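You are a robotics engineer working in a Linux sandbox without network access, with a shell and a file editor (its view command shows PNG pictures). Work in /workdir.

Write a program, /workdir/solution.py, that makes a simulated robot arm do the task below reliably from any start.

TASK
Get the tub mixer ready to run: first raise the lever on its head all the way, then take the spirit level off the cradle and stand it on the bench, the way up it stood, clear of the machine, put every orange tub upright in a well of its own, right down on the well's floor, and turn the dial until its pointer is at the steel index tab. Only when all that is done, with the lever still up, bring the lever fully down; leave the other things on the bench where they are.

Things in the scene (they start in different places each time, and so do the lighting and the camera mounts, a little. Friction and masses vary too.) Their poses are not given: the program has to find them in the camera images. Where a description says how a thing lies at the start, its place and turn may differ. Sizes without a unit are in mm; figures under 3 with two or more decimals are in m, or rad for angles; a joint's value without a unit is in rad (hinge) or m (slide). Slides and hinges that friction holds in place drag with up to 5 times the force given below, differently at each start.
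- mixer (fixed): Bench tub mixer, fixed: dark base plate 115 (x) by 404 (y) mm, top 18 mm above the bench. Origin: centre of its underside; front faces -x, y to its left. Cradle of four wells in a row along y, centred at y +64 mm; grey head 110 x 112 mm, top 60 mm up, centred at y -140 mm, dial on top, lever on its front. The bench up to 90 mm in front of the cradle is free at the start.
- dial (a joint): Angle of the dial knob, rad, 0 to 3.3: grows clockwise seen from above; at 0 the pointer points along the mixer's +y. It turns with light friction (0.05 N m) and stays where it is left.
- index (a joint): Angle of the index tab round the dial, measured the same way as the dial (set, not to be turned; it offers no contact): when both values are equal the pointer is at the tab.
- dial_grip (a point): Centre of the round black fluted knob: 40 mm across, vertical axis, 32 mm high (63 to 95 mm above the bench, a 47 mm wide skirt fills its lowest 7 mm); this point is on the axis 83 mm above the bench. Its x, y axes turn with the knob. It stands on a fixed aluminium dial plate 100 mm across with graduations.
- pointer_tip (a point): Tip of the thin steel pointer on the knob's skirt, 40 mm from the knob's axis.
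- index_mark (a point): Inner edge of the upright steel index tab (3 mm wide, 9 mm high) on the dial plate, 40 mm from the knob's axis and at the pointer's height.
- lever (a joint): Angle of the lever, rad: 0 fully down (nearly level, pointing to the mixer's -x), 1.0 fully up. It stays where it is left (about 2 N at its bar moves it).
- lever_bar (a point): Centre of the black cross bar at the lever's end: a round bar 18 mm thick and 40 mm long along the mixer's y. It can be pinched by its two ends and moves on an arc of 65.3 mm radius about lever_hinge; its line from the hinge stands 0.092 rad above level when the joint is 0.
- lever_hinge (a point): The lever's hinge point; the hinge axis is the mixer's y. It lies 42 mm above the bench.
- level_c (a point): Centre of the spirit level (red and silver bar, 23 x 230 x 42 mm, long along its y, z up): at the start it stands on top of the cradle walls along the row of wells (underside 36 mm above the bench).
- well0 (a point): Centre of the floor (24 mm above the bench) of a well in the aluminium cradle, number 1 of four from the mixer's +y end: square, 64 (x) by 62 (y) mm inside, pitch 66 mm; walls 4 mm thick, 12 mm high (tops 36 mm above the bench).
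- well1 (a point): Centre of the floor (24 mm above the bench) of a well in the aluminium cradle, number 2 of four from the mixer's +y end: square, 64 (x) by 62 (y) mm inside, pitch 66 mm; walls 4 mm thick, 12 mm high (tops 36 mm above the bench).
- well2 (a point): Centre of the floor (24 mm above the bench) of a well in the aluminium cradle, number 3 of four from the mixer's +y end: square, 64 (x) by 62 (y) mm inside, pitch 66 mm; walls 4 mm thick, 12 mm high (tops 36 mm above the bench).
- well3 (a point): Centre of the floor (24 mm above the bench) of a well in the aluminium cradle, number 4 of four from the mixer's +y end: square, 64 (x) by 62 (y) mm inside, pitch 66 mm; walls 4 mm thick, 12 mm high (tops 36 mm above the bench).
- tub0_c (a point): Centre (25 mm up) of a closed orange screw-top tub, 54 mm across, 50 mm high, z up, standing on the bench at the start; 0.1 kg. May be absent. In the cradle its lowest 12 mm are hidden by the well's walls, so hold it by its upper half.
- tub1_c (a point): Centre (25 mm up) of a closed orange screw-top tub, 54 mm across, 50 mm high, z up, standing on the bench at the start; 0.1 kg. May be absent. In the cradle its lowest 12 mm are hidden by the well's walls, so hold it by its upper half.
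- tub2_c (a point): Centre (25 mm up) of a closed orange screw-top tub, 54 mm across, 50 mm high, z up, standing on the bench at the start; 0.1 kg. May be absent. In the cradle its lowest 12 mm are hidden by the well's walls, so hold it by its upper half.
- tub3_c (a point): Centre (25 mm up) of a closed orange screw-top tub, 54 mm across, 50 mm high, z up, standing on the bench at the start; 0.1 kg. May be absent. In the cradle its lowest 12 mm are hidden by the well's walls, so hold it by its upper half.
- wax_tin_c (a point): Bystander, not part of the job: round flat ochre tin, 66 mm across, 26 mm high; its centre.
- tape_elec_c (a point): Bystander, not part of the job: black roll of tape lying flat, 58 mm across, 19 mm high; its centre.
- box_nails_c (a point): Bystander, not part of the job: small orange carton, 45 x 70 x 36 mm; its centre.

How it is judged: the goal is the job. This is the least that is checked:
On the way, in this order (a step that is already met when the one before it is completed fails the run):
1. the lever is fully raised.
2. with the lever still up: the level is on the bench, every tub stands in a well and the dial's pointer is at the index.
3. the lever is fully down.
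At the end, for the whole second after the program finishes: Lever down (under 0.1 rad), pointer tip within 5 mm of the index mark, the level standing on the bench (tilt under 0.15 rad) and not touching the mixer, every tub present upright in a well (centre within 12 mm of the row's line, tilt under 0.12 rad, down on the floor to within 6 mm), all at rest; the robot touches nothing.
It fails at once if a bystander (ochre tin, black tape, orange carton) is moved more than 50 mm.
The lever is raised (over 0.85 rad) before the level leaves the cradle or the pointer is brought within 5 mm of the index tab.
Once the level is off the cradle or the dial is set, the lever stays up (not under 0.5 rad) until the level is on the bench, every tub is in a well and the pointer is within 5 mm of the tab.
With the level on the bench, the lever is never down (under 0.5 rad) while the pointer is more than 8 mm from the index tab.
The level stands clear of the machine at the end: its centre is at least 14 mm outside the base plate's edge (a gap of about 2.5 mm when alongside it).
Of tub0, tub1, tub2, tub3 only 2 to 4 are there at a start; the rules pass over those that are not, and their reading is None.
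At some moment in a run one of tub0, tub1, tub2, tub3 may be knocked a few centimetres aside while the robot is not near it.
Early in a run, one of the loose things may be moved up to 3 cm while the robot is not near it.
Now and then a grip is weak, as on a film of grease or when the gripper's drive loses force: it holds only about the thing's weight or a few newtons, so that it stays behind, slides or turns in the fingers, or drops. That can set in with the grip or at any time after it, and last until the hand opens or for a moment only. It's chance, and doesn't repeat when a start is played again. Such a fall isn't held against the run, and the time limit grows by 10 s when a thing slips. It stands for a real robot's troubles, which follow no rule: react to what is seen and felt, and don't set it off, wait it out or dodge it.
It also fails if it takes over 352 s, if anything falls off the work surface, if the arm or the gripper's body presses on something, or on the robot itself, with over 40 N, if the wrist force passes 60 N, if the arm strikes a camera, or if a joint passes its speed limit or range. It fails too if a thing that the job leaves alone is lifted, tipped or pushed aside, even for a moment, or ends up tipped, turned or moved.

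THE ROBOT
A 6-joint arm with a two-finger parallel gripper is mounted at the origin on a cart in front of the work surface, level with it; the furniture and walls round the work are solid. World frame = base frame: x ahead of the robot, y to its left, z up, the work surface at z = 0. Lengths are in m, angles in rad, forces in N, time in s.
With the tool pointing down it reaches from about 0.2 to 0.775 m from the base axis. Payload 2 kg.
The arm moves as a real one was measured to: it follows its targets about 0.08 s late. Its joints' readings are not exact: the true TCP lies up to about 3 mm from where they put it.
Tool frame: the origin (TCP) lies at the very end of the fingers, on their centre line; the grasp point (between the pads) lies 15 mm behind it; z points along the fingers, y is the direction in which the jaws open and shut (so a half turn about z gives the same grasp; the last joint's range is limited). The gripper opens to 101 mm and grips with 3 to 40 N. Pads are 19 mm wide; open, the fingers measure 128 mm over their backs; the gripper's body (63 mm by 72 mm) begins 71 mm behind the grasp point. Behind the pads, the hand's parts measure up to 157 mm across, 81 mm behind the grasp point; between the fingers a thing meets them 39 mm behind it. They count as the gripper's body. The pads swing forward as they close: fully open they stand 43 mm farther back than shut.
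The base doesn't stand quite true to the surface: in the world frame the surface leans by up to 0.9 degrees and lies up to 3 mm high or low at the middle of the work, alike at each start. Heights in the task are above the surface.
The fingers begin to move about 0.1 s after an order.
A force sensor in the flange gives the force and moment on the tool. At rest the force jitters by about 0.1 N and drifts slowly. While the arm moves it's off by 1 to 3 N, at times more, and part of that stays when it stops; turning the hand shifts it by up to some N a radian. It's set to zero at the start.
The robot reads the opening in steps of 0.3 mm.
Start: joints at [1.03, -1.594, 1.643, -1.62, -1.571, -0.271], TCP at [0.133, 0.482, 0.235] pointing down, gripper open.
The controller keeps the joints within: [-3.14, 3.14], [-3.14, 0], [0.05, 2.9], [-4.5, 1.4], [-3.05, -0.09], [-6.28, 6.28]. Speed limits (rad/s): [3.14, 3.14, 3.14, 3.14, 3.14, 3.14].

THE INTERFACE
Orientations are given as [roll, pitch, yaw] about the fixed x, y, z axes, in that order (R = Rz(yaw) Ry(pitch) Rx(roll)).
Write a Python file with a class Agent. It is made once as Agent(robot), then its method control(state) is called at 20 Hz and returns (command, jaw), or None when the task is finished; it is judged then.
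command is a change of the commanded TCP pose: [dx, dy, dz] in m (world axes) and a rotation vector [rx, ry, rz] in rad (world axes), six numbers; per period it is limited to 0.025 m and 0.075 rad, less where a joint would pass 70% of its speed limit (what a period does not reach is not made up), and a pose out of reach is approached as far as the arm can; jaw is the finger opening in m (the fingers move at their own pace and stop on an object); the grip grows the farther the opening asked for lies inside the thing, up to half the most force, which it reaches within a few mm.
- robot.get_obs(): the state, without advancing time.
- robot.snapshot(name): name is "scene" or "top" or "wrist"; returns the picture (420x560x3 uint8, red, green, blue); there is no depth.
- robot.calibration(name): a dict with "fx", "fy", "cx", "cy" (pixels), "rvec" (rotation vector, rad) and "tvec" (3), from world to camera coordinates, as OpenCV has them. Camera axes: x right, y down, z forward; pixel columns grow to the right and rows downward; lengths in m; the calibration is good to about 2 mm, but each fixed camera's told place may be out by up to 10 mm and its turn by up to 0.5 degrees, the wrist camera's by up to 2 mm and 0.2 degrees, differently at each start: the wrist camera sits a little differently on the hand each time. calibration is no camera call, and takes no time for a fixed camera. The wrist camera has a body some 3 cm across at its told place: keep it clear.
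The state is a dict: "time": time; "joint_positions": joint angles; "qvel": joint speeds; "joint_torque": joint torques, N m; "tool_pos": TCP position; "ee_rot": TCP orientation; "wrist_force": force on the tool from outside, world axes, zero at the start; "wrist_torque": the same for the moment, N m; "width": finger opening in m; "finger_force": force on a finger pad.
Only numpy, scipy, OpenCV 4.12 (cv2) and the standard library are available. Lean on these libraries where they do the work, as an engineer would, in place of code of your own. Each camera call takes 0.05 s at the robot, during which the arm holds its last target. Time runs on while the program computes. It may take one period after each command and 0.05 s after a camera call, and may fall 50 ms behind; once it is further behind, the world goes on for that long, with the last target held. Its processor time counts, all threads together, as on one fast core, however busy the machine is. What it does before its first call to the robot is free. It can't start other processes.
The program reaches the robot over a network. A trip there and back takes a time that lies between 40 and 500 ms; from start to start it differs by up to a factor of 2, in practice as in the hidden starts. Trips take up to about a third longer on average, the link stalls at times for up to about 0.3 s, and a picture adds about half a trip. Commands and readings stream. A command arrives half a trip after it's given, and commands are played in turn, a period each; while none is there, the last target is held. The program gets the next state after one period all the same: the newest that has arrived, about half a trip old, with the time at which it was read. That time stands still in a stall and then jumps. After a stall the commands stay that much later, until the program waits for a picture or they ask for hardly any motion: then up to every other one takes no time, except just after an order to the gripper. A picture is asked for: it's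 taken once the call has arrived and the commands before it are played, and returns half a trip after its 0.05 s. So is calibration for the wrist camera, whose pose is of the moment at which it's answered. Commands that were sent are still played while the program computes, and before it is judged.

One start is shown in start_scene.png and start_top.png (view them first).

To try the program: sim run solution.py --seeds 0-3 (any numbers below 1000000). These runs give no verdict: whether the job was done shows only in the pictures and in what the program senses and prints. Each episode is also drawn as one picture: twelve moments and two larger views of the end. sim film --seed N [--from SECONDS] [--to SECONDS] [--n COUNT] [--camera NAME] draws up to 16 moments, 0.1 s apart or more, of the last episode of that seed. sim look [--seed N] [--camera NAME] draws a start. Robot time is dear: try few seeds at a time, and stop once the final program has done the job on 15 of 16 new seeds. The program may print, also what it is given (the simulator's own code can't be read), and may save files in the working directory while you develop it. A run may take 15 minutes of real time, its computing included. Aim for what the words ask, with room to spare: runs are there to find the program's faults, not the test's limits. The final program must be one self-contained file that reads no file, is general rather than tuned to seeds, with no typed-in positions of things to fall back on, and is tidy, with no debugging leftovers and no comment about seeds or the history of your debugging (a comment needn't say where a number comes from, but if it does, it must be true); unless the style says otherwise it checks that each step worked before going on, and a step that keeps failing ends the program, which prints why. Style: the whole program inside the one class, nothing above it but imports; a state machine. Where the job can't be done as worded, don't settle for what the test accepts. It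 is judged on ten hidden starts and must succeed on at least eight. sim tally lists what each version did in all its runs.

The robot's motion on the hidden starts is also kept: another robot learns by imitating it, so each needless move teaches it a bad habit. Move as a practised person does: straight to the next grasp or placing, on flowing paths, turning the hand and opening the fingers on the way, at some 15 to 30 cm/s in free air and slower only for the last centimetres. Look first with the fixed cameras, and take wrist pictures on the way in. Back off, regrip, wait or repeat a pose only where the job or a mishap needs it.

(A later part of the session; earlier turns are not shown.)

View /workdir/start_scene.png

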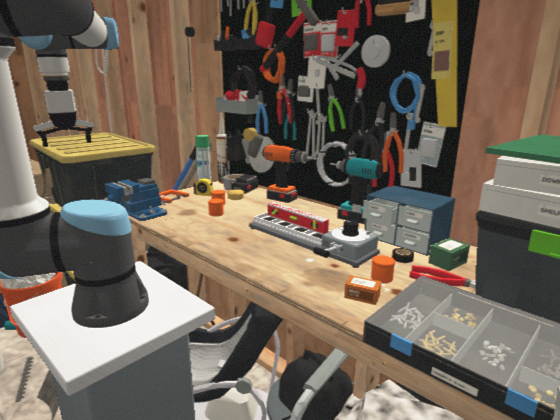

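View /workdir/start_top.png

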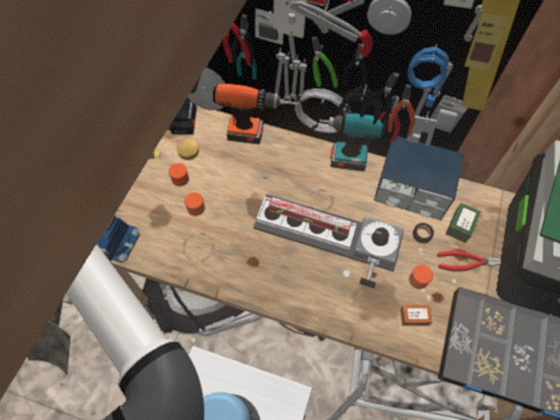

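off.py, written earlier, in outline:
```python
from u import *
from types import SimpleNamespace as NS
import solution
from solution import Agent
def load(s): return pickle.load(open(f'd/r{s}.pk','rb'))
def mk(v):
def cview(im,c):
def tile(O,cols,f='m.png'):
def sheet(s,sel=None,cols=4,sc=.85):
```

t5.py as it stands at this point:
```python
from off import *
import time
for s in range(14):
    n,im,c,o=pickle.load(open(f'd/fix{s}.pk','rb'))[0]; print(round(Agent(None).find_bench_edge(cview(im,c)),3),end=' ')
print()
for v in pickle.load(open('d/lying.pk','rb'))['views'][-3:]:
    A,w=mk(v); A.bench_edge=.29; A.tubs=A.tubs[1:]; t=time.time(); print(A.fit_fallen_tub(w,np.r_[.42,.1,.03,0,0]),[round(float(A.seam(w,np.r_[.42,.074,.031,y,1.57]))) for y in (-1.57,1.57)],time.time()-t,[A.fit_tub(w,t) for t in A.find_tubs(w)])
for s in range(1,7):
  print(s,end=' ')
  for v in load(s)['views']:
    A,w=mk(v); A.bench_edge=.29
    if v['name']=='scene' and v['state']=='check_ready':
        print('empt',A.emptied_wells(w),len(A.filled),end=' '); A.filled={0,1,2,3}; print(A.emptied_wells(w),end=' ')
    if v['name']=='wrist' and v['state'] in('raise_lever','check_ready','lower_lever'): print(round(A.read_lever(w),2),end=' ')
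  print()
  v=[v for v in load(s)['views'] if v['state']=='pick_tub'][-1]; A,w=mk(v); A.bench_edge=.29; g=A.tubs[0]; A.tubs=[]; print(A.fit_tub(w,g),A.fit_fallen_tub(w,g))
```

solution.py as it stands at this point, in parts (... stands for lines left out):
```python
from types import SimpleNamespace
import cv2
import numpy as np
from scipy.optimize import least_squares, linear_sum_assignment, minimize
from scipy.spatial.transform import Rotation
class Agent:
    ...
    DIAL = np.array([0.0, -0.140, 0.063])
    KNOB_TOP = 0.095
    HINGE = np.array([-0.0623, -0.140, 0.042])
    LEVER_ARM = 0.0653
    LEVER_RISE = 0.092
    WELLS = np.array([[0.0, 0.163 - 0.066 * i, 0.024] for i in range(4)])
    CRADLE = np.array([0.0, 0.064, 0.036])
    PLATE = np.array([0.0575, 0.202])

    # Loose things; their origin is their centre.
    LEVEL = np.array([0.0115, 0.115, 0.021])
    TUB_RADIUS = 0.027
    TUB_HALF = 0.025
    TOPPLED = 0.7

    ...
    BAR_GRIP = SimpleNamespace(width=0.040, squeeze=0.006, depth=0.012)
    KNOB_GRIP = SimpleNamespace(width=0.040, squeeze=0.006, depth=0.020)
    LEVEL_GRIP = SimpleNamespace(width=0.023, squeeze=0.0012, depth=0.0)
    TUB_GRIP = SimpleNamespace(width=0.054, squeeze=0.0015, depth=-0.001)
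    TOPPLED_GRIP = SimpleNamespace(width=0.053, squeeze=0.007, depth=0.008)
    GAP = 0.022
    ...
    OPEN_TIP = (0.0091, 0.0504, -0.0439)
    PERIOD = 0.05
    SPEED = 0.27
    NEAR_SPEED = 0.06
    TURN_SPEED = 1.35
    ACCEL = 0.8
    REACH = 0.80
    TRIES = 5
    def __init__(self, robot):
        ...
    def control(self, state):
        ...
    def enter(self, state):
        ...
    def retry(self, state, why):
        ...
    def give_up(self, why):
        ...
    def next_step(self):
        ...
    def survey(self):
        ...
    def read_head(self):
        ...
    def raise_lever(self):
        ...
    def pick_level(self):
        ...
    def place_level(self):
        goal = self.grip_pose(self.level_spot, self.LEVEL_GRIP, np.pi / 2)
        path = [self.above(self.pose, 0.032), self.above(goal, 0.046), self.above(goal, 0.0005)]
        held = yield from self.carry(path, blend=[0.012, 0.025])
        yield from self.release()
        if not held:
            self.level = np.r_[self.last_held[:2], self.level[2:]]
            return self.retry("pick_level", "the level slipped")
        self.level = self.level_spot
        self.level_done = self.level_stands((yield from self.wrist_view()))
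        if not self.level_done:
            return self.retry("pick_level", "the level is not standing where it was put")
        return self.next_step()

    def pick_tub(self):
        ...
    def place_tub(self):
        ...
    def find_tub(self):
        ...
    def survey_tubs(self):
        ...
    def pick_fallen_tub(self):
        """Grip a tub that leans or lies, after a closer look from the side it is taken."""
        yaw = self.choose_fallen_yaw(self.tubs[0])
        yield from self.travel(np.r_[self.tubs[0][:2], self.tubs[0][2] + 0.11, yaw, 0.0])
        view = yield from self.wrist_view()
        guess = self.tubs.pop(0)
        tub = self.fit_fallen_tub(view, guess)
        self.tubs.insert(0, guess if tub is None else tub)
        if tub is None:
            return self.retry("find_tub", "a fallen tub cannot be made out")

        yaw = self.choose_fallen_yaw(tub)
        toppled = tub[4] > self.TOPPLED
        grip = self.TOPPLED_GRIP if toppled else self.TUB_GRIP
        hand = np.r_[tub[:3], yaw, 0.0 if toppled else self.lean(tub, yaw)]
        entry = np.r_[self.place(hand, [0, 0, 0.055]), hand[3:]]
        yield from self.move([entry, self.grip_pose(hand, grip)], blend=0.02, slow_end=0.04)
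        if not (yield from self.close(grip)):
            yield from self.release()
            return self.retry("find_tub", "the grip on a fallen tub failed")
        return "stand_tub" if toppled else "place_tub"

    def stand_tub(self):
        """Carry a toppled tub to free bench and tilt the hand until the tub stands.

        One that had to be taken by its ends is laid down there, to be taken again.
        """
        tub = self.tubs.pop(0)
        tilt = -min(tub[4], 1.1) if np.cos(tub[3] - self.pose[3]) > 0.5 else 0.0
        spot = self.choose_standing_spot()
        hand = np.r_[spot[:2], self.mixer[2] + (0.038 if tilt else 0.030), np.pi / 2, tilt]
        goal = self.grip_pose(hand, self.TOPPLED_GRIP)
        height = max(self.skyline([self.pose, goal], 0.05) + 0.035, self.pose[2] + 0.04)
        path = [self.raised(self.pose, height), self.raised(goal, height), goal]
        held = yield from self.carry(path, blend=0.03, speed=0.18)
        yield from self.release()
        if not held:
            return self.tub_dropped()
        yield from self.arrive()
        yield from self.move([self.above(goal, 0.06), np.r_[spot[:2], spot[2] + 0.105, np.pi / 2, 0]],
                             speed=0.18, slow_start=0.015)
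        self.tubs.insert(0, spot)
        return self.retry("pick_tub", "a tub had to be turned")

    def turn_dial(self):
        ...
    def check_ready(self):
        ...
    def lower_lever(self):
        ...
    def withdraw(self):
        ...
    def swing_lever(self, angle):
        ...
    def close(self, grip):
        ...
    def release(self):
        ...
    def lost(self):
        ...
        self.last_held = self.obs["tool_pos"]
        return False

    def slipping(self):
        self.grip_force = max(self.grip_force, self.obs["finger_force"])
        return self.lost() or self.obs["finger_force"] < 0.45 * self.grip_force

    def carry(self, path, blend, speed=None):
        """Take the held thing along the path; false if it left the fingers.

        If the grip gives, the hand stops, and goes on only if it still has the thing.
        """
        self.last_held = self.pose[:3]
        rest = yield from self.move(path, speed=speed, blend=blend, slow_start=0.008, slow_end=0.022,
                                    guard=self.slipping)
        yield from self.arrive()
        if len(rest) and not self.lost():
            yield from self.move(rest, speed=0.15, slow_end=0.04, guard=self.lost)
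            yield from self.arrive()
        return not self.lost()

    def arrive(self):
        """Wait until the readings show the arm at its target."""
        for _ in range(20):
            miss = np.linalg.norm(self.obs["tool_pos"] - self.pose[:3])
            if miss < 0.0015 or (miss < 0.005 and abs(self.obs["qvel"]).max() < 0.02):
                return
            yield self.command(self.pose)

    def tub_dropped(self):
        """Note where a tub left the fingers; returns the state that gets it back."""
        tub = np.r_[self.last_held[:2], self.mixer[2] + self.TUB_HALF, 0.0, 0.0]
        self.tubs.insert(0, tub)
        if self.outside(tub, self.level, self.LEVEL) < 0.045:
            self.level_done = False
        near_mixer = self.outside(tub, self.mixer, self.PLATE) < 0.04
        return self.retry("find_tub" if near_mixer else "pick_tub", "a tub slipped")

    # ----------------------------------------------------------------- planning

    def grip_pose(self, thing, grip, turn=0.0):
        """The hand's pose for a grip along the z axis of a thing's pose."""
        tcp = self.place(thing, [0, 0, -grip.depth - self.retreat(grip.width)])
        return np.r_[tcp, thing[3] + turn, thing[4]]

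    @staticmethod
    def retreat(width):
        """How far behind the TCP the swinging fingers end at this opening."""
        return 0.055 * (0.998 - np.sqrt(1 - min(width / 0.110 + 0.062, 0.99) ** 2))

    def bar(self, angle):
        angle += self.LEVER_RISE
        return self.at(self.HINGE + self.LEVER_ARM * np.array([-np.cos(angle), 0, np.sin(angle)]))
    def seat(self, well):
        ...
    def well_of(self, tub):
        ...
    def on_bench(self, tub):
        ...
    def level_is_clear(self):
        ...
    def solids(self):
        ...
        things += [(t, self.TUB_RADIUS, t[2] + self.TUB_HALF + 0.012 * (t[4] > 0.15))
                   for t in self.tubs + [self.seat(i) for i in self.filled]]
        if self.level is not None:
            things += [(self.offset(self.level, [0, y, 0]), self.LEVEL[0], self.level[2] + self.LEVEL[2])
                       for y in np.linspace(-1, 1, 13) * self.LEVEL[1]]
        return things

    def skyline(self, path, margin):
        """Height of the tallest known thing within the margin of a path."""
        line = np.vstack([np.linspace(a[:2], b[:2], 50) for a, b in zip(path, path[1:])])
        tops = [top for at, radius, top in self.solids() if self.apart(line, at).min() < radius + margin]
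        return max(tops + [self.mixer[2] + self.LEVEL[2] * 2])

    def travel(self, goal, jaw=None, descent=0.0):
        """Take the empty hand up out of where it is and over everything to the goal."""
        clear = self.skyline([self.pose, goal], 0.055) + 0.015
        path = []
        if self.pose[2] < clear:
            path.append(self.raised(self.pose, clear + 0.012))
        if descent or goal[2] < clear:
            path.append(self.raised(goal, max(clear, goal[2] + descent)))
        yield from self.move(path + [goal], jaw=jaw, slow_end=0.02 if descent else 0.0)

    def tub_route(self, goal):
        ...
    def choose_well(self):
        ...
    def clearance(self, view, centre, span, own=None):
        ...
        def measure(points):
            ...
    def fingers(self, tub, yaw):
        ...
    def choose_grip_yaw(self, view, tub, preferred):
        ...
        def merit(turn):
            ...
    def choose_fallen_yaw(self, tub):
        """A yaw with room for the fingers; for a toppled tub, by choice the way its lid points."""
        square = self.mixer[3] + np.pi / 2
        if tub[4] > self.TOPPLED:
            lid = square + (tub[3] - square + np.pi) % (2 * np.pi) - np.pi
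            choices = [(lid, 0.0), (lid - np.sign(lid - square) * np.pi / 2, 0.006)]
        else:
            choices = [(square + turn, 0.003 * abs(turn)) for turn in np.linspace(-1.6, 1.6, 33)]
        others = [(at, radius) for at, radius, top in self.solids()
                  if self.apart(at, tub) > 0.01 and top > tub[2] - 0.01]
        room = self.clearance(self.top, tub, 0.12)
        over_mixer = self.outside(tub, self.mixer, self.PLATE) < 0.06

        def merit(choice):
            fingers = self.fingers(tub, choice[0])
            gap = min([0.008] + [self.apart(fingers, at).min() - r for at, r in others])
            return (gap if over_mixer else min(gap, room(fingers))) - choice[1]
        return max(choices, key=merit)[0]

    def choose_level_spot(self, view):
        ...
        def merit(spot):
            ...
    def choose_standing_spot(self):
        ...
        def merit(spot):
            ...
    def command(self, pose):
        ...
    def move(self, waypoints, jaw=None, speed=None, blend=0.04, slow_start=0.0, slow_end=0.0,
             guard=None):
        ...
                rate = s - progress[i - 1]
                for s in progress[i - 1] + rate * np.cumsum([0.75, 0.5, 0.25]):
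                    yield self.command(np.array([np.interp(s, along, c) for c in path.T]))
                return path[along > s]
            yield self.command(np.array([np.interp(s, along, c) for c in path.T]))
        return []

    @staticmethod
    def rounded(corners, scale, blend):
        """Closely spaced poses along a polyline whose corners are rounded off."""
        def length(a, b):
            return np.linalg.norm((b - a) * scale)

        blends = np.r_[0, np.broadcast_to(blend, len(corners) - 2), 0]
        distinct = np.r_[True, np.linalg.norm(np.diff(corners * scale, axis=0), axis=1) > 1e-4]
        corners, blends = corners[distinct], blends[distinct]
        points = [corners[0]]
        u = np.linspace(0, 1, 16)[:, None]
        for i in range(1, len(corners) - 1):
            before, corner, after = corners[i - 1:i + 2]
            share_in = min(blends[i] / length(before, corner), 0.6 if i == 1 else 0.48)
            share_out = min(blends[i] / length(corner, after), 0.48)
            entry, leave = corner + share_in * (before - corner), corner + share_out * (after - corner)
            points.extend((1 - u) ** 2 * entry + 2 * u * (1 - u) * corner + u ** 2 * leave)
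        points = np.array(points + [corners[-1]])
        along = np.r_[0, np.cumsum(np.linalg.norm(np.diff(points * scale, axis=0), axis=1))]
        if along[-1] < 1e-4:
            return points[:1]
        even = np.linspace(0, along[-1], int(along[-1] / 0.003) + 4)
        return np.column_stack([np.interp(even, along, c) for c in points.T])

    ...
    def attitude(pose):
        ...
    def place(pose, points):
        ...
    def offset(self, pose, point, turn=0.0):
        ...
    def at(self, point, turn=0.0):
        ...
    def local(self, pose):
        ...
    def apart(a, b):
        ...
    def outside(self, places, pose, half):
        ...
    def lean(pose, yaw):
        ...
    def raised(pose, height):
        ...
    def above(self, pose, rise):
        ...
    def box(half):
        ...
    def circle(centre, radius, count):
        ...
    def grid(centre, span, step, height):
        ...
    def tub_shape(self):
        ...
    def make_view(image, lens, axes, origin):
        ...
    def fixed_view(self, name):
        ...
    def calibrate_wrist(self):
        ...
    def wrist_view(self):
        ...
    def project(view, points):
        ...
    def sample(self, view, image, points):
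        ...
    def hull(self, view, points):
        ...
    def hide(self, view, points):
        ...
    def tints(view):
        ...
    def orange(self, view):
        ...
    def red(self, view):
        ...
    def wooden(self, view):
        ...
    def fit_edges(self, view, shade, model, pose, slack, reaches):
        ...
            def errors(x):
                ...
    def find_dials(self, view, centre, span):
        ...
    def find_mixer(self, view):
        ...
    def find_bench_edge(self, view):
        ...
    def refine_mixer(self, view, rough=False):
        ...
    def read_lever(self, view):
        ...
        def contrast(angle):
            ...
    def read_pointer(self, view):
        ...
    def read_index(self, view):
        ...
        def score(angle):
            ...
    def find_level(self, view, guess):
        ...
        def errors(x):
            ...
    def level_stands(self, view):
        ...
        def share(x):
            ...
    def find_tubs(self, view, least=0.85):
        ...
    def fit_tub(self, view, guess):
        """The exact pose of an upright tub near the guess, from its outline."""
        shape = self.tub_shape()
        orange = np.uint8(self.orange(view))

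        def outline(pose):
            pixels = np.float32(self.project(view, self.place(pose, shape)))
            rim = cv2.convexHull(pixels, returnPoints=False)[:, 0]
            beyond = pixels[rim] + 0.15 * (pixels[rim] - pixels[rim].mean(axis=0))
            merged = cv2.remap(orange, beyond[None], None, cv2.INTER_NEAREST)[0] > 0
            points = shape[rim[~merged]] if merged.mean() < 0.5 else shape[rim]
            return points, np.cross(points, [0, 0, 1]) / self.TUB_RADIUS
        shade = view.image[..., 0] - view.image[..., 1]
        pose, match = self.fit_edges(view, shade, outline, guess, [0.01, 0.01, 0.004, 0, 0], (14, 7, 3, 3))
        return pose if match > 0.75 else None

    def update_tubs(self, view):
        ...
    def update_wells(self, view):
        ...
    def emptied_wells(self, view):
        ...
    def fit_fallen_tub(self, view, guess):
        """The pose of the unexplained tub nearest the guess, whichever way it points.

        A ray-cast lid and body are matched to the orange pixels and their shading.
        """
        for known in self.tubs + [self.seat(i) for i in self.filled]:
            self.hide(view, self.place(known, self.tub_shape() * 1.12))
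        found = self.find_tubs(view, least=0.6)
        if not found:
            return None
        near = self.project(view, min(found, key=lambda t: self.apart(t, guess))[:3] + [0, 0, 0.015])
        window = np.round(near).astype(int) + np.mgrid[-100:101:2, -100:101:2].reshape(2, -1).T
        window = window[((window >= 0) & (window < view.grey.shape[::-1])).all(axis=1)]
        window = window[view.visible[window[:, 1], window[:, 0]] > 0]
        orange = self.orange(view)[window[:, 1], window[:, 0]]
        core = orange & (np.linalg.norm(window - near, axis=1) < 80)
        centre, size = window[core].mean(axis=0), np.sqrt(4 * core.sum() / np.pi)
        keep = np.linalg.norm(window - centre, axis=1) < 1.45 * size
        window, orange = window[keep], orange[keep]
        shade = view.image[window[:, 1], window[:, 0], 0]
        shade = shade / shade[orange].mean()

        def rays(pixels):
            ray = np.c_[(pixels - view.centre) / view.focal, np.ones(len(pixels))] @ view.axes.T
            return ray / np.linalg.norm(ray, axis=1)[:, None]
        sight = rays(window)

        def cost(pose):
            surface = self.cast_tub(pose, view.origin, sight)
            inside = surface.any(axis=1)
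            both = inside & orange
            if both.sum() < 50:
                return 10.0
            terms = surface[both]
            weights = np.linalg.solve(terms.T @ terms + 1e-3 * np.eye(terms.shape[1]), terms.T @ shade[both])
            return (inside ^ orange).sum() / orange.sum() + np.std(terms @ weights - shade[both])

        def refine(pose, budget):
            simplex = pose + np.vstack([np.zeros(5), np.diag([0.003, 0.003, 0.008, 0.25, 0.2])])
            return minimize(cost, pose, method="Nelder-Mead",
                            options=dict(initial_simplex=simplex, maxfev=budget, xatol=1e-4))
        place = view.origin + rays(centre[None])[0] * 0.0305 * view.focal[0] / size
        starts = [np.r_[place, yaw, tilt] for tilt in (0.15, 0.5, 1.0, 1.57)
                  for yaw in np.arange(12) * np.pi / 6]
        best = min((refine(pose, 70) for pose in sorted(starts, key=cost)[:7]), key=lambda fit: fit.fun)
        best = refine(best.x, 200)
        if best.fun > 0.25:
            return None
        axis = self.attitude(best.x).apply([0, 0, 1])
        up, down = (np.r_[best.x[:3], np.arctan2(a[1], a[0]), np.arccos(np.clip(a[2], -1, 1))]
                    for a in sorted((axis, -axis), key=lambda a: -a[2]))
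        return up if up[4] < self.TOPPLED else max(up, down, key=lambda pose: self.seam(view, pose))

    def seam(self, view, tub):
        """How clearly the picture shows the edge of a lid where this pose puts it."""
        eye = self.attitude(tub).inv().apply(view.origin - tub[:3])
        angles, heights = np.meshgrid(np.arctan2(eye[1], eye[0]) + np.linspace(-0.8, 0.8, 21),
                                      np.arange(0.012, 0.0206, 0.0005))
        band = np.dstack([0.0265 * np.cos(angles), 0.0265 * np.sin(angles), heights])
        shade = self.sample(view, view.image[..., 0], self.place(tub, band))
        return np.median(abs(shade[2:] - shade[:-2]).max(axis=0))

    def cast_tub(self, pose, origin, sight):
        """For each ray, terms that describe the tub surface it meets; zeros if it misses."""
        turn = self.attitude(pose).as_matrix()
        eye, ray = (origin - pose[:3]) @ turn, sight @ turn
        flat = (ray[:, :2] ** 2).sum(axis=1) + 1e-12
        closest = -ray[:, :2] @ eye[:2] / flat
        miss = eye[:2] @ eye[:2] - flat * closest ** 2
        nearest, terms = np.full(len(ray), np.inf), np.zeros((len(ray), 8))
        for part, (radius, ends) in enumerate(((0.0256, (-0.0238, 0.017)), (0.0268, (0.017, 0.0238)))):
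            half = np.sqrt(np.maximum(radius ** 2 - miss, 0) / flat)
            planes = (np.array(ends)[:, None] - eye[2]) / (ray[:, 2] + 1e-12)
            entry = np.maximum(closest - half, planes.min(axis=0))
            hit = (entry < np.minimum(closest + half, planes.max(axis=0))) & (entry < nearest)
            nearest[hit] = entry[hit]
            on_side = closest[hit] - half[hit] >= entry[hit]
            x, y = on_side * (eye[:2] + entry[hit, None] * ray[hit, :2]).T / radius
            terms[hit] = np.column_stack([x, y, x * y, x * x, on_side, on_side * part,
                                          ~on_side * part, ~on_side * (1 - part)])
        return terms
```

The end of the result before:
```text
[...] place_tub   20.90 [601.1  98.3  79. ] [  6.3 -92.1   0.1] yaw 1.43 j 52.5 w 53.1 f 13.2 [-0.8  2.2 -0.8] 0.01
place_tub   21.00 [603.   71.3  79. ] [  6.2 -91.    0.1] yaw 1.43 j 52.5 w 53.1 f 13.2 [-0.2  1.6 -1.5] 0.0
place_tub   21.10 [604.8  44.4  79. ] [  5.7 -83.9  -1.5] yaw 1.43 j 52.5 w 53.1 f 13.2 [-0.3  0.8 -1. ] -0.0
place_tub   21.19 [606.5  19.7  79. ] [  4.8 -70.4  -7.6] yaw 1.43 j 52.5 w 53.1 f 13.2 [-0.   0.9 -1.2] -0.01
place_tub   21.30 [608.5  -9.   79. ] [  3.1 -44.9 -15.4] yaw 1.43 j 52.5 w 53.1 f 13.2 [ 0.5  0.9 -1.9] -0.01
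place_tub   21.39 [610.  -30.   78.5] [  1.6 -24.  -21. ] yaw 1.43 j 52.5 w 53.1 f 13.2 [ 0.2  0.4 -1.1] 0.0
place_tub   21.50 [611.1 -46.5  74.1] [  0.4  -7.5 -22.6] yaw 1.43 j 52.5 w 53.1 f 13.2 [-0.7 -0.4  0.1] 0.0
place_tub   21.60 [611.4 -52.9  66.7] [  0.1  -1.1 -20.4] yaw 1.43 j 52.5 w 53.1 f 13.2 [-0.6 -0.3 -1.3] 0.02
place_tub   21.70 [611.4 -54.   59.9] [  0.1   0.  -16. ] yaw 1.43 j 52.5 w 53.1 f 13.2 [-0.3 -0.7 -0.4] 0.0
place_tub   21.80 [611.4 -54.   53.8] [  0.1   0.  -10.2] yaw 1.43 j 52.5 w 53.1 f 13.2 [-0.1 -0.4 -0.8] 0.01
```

```bash
cd /workdir; cat > t6.py <<'E'
from off import *
import sys
O=[]
def test(A,w,g,tag,show=False):
    t=A.fit_tub(w,g); p=g.copy() if t is None else t
    # same sight line, known height
    q=p.copy(); q[:3]=w.origin+(p[:3]-w.origin)*(g[2]-w.origin[2])/(p[2]-w.origin[2]); q[3:]=0
    print(tag,None if t is None else round((t[2]-g[2])*1e3,1),round(float(A.seam(w,q))),round(float(A.seam(w,q+[0,0,0,0,np.pi]))),end=' | ')
    if show: O.append(cv2.resize(cv2.getRectSubPix(w.image,(160,160),tuple(A.project(w,q[:3])))[...,::-1].astype(np.uint8),None,fx=2.5,fy=2.5))
V=pickle.load(open('d/inv.pk','rb'))['views']
for i in (29,30):
    A,w=mk(V[i]); test(A,w,A.find_tubs(w,.7)[0],'inv',1)
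for i in (31,32):
    A,w=mk(V[i]); test(A,w,A.seat(1),'inv',1)
for k in (0,2,3): test(A,w,A.seat(k),'up',1)
print()
for s in (1,2,3,4,5,6,7,8,9,11):
  for v in load(s)['views']:
    A,w=mk(v); A.bench_edge=.29
    if v['state']=='pick_tub':
        for g in A.find_tubs(w)[:1]: test(A,w,g,'b',len(O)<8)
    if v['state']=='place_tub': test(A,w,min([A.seat(i) for i in range(4)],key=lambda t:A.apart(t,A.pose)),'w')
  print()
tile(O,4)
E
python3 t6.py
```

View /workdir/m.png

```text
inv -0.9 1 14 | inv None 3 1 | inv None 4 39 | inv -2.1 1 18 | up -2.4 1 2 | up -0.6 9 21 | up 0.4 12 2 | 
b 1.2 7 13 | w 0.3 13 29 | b 1.0 10 17 | w 0.1 14 32 | b 0.9 7 13 | w 0.3 14 29 | b 1.4 6 14 | w 0.6 15 28 | 
b 1.2 10 6 | w 0.9 24 17 | b 0.6 10 8 | w 0.3 24 17 | b 1.0 12 11 | b 1.3 12 9 | w 0.4 22 17 | b 1.5 10 2 | w 0.8 24 22 | 
b 0.4 13 18 | b 0.6 12 18 | w 0.5 30 44 | b 0.7 12 17 | w 0.1 30 46 | b 1.3 12 10 | w 0.1 29 43 | b 0.3 1 1 | w 0.9 30 34 | 
b 1.0 20 28 | w 0.7 35 34 | b 1.6 14 14 | w 0.4 33 37 | b 1.5 13 11 | w 0.7 35 37 | 
b 1.6 17 13 | w 0.6 37 40 | b 0.7 16 17 | w 0.3 36 43 | b 1.2 20 19 | w 0.8 36 32 | 
b 1.8 13 14 | w 1.3 29 33 | b 1.3 9 6 | w 0.9 31 33 | b 1.1 14 16 | w 1.2 31 31 | 
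b 0.3 16 17 | w 0.3 41 42 | b 0.8 15 15 | w -0.2 40 41 | b 0.7 17 19 | w -0.2 39 41 | b 1.1 17 9 | w 0.6 40 3 | 
b 2.4 16 17 | w 1.6 31 21 | b 1.8 14 14 | w 0.9 30 38 | b 1.4 6 5 | w 1.0 32 36 | b 2.4 14 14 | w 1.5 32 33 | 
b 1.0 11 14 | w 0.7 30 33 | b 2.0 12 7 | w 0.8 30 20 | b 1.2 12 12 | w 0.7 27 24 | 
b 0.0 8 7 | b 0.5 10 4 | w 0.4 22 16 | b 0.7 9 5 | b 0.0 14 5 | w 0.0 19 16 | b 0.4 7 7 | w 0.6 20 13 |
```

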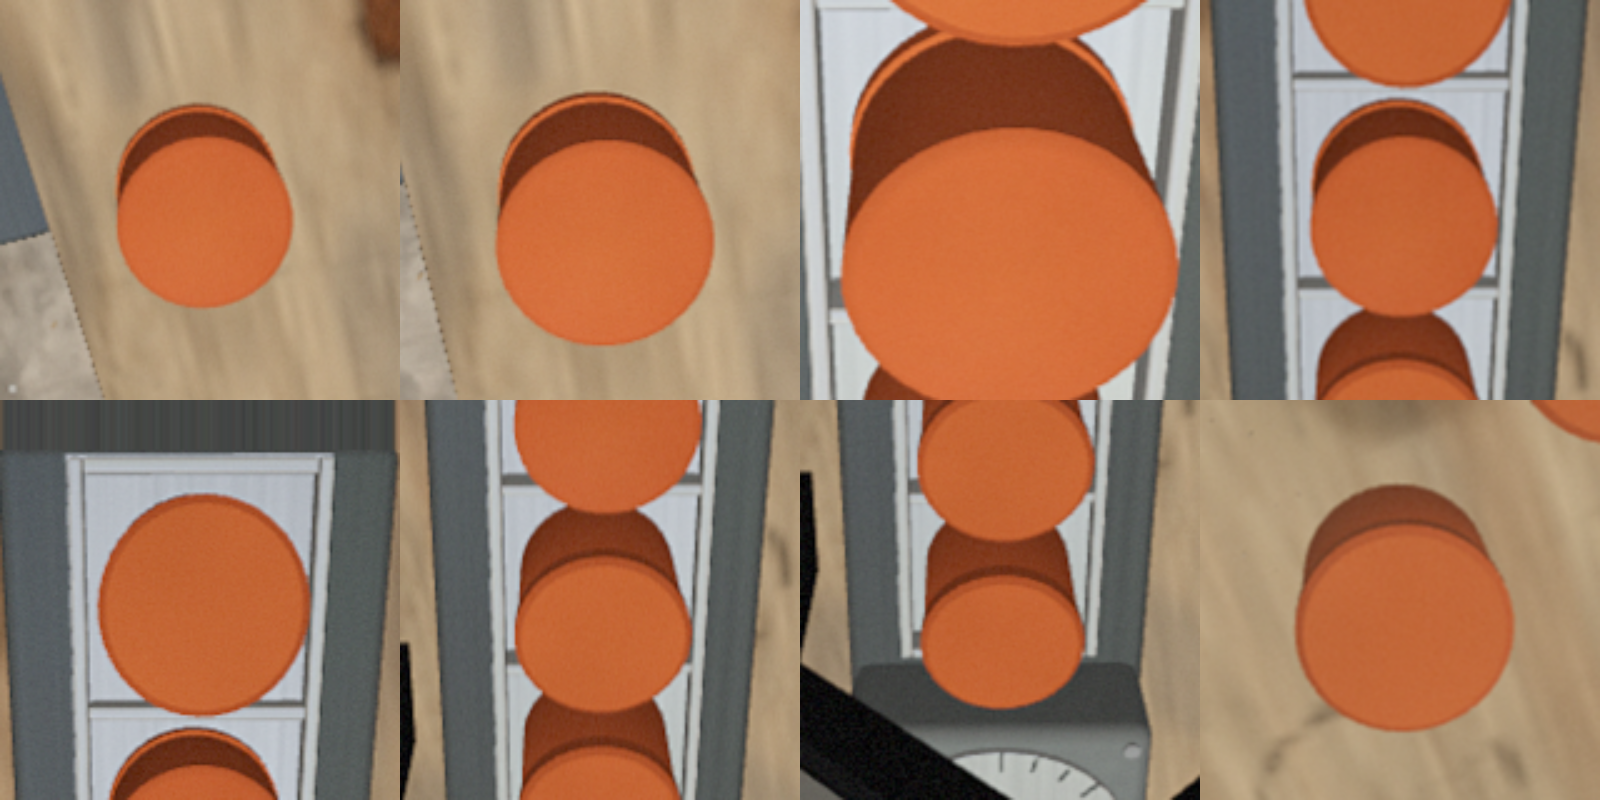

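```bash
cd /workdir; python3 - <<'E'
exec(open('ed.py').read())
between("    def carry(","    def tub_dropped",'''    def carry(self, path, blend, speed=None):
        """Take the held thing along the path and down to its last pose; false if it is lost.

        The way down begins only once the thing is felt to have got there, lest the
        fingers come down on what they have dropped.
        """
        self.last_held = self.pose[:3]
        rest = yield from self.move(path[:-1], speed=speed, blend=blend, slow_start=0.008,
                                    guard=self.slipping)
        yield from self.arrive(0.008)
        if len(rest) and not self.lost():
            yield from self.move(rest, speed=0.15, guard=self.lost)
            yield from self.arrive(0.008)
        if self.lost():
            return False
        unloaded = self.obs["wrist_force"][2]

        def stopped():
            return self.lost() or self.obs["wrist_force"][2] > unloaded + 12
        yield from self.move(path[-1:], speed=0.12, slow_end=0.03, guard=stopped)
        yield from self.arrive(0.002, stopped)
        return not self.lost()

    def arrive(self, within, guard=None):
        """Wait until the readings show the arm this near its target."""
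        for _ in range(20):
            if np.linalg.norm(self.obs["tool_pos"] - self.pose[:3]) < within or (guard and guard()):
                return
            yield self.command(self.pose)

''')
rep("blend=[0.012, 0.025]","blend=0.014")
rep('''        yield from self.arrive()
        yield from self.move([self.above(goal, 0.06)''','''        yield from self.move([self.above(goal, 0.06)''')
rep('''        blends = np.r_[0, np.broadcast_to(blend, len(corners) - 2), 0]
        distinct = np.r_[True, np.linalg.norm(np.diff(corners * scale, axis=0), axis=1) > 1e-4]
        corners, blends = corners[distinct], blends[distinct]
''','''        corners = corners[np.r_[True, np.linalg.norm(np.diff(corners * scale, axis=0), axis=1) > 1e-4]]
''')
s=s.replace("blends[i] /","blend /")
between("    def move(","    @staticmethod\n    def rounded",'''    def move(self, waypoints, jaw=None, jaw_after=0.0, speed=None, blend=0.04, slow_start=0.0,
             slow_end=0.0, guard=None):
        """One flowing move past the waypoints to the last, setting the jaw on the way.

        If the guard trips it brakes, going no lower, and returns the poses left to go.
        """
        scale = np.r_[np.ones(3), np.full(2, self.SPEED / self.TURN_SPEED)]
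        path = self.rounded(np.array([self.pose] + list(waypoints)), scale, blend)
        if len(path) == 1:
            self.jaw = jaw or self.jaw
            return []
        steps = np.linalg.norm(np.diff(path * scale, axis=0), axis=1)
        along = np.r_[0, np.cumsum(steps)]
        heading = np.diff(path * scale, axis=0) / steps[:, None]
        bend = np.linalg.norm(np.diff(heading[:, :3], axis=0), axis=1) / steps[1:]
        limit = np.r_[0, np.minimum(speed or self.SPEED, np.sqrt(self.ACCEL / (bend + 1e-6))), 0]
        near = (along < slow_start) | (along > along[-1] - slow_end)
        limit[near] = np.minimum(limit[near], self.NEAR_SPEED)
        pace = np.sqrt((limit ** 2 + 2 * self.ACCEL * abs(along[:, None] - along)).min(axis=1))
        times = np.r_[0, np.cumsum(2 * steps / (pace[1:] + pace[:-1]))]

        # A short moving average over the progress takes the jerk out of it.
        progress = np.interp(np.arange(0, times[-1] + 3 * self.PERIOD, self.PERIOD), times, along)
        progress = np.convolve(np.r_[0, progress], [0.25, 0.5, 0.25], "valid")

        def pose_at(distance):
            return np.array([np.interp(distance, along, column) for column in path.T])
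        for last, distance in zip(np.r_[0, progress], progress):
            if guard and guard():
                stops = last + (distance - last) * np.cumsum([0.75, 0.5, 0.25])
                for pose in map(pose_at, stops):
                    yield self.command(self.raised(pose, max(pose[2], self.pose[2])))
                return path[along > stops[-1]]
            if jaw and distance >= jaw_after:
                self.jaw = jaw
            yield self.command(pose_at(distance))
        return []

''')
rep('''        yield from self.move(path + [goal], jaw=jaw, slow_end=0.02 if descent else 0.0)''',
'''        yield from self.move(path + [goal], jaw=jaw, jaw_after=max(clear - self.pose[2], 0),
                             slow_end=0.02 if descent else 0.0)''')
rep('''        return pose if match > 0.75 else None
''','''        return pose if match > 0.75 and not self.inverted(view, pose) else None

    def inverted(self, view, tub):
        """Whether a tub shows the bright underside of its lid at its foot."""
        eye = self.attitude(tub).inv().apply(view.origin - tub[:3])
        if np.hypot(*eye[:2]) < 0.25 * eye[2]:
            return False
        side = self.tub_side(view, tub, np.arange(-0.026, 0.0, 0.0005))
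        colour = self.sample(view, view.image[..., 0] - view.image[..., 1], side)
        return np.median(colour[:-6].max(axis=0) / np.maximum(colour[-6:].mean(axis=0), 1)) > 1.35
''')
between('''        eye = self.attitude(tub).inv().apply(view.origin - tub[:3])
        angles, heights''',"    def cast_tub",'''        shade = self.sample(view, view.image[..., 0], self.tub_side(view, tub, np.arange(0.012, 0.021, 0.0005)))
        return np.median(abs(shade[2:] - shade[:-2]).max(axis=0))

    def tub_side(self, view, tub, heights):
        """Rows of points at these heights round the side of a tub that faces the camera."""
        eye = self.attitude(tub).inv().apply(view.origin - tub[:3])
        angles, heights = np.meshgrid(np.arctan2(eye[1], eye[0]) + np.linspace(-0.9, 0.9, 25), heights)
        return self.place(tub, np.dstack([0.026 * np.cos(angles), 0.026 * np.sin(angles), heights]))

''')
between("        axis = self.attitude(best.x)","    def seam",'''        axis = self.attitude(best.x).apply([0, 0, 1])

        # Its range is the least sure: draw it back along the line of sight out of what it rests on.
        place = best.x[:3]
        in_cradle = self.outside(place, self.at(self.CRADLE), np.array([0.036, 0.134])) == 0
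        lowest = self.mixer[2] + self.TUB_HALF + in_cradle * self.WELLS[0][2]
        place = place + (view.origin - place) * max(lowest - place[2], 0) / (view.origin[2] - place[2])
        up, down = (np.r_[place, np.arctan2(a[1], a[0]), np.arccos(np.clip(a[2], -1, 1))]
                    for a in sorted((axis, -axis), key=lambda a: -a[2]))
        if up[4] < self.TOPPLED:
            return down if self.inverted(view, up) else up
        return max(up, down, key=lambda pose: self.seam(view, pose))

''')
rep("np.array([0.036, 0.134])","self.CRADLE_HALF")
rep("    PLATE = np.array([0.0575, 0.202])\n","    CRADLE_HALF = np.array([0.036, 0.134])\n    PLATE = np.array([0.0575, 0.202])\n    PLATE_TOP = 0.018\n")
rep("        tilt = -min(tub[4], 1.1) if np.cos(tub[3] - self.pose[3]) > 0.5 else 0.0\n",
"        by_its_ends = np.sin(tub[4]) * abs(np.sin(tub[3] - self.pose[3])) > 0.7\n        tilt = 0.0 if by_its_ends else -min(tub[4], 1.1)\n")
rep("One that had to be taken by its ends is laid down there, to be taken again.","One that is upside down, or had to be taken by its ends, is left lying there\n        and taken again.")
rep("        if tub[4] > self.TOPPLED:\n            lid","        if self.TOPPLED < tub[4] < np.pi - self.TOPPLED:\n            lid")
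rep('''        entry = np.r_[self.place(hand''','''        hand[2] = max(hand[2], self.floor_under(self.fingers(tub, yaw)) + grip.depth + 0.005)
        entry = np.r_[self.place(hand''')
rep('''    def skyline(''','''    def floor_under(self, points):
        """Height of the bench, plate, cradle or level under the highest placed of the points."""
        blocks = ((self.mixer, self.PLATE, self.PLATE_TOP),
                  (self.at(self.CRADLE), self.CRADLE_HALF, self.CRADLE[2]),
                  (self.level, self.LEVEL, 2 * self.LEVEL[2]))
        return self.mixer[2] + max([0] + [top for pose, half, top in blocks
                                          if self.outside(points, pose, half).min() < 0.003])

    def skyline(''')
save()
E
cat > t6.py <<'E'
from off import *
import inspect,textwrap
exec(textwrap.dedent(inspect.getsource(Agent.inverted)).replace(" > 1.35",""))
def test(A,w,g,tag):
    A.inverted=lambda *a:False
    t=A.fit_tub(w,g); p=g.copy() if t is None else t
    print(tag,round(float(inverted(A,w,p)),2),end=' | ')
V=pickle.load(open('d/inv.pk','rb'))['views']
for i in (29,30):
    A,w=mk(V[i]); g=A.find_tubs(w,.7)[0]; A.tubs=[]; print(A.fit_fallen_tub(w,g)); test(A,w,g,'inv')
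for i in (31,32):
    A,w=mk(V[i]); test(A,w,A.seat(1),'inv')
for k in (0,2,3): test(A,w,A.seat(k),'up')
A,w=mk(V[32]); A.tubs=[]; A.filled={0,2,3}; print(A.fit_fallen_tub(w,A.seat(1)),A.seat(1))
for s in (1,2,3,4,5,6,7,8,9,11):
  for v in load(s)['views']:
    A,w=mk(v); A.bench_edge=.29
    if v['state']=='pick_tub':
        for g in A.find_tubs(w): test(A,w,g,'b')
    if v['state']=='place_tub': test(A,w,min([A.seat(i) for i in range(4)],key=lambda t:A.apart(t,A.pose)),'w')
  print()
E
python3 t6.py; python3 t5.py | head -4
```

```text
[ 0.3363  0.053   0.0273 -1.2699  3.1416]
inv 1.76 | [0.3361 0.0536 0.0273 2.4551 3.0955]
inv 0.85 | inv 1.66 | inv 1.83 | up 0.0 | up 1.45 | up 1.22 | [ 0.6328  0.0571  0.0513 -2.5893  3.1304] [ 0.6337  0.0572  0.0513 -0.1803  0.    ]
b 1.0 | b 0.0 | w 0.99 | b 0.99 | b 1.01 | w 1.0 | b 0.99 | w 1.0 | b 1.0 | w 1.36 | 
b 0.99 | b 1.01 | w 1.01 | b 1.0 | w 1.0 | b 1.01 | b 1.0 | w 1.01 | b 1.0 | w 1.08 | 
b 0.99 | b 0.99 | w 1.0 | b 1.0 | b 0.0 | w 0.99 | b 0.99 | w 0.99 | b 0.0 | w 1.45 | 
b 0.98 | b 0.99 | w 0.98 | b 0.98 | w 0.99 | b 0.99 | w 0.98 | 
b 0.98 | b 0.99 | w 0.98 | b 0.99 | w 0.99 | b 0.99 | w 0.99 | 
b 0.99 | b 0.0 | w 0.99 | b 0.0 | w 0.99 | b 0.99 | w 1.0 | 
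b 0.99 | w 0.99 | b 0.99 | b 1.0 | w 1.0 | b 0.99 | w 0.99 | b 0.99 | w 1.31 | 
b 0.99 | w 0.99 | b 0.99 | w 1.0 | b 0.0 | w 1.0 | b 0.99 | w 1.32 | 
b 0.98 | w 0.98 | b 0.99 | w 1.25 | b 0.98 | w 0.98 | 
b 1.0 | b 1.01 | b 1.01 | w 1.01 | b 1.0 | b 1.01 | w 1.01 | b 1.01 | w 1.01 | 
0.29 0.275 0.29 0.285 0.275 0.28 0.28 0.28 0.28 0.29 0.28 0.27 0.285 0.295 
[ 0.4199  0.075   0.0329 -1.5783  1.5629] [60, 2] 0.41567373275756836 [None]
[ 0.4201  0.0742  0.0312 -1.5702  1.5737] [61, 3] 0.42119622230529785 [None]
[ 0.4199  0.0744  0.031  -1.5866  1.599 ] [46, 3] 0.377056360244751 [None]
```

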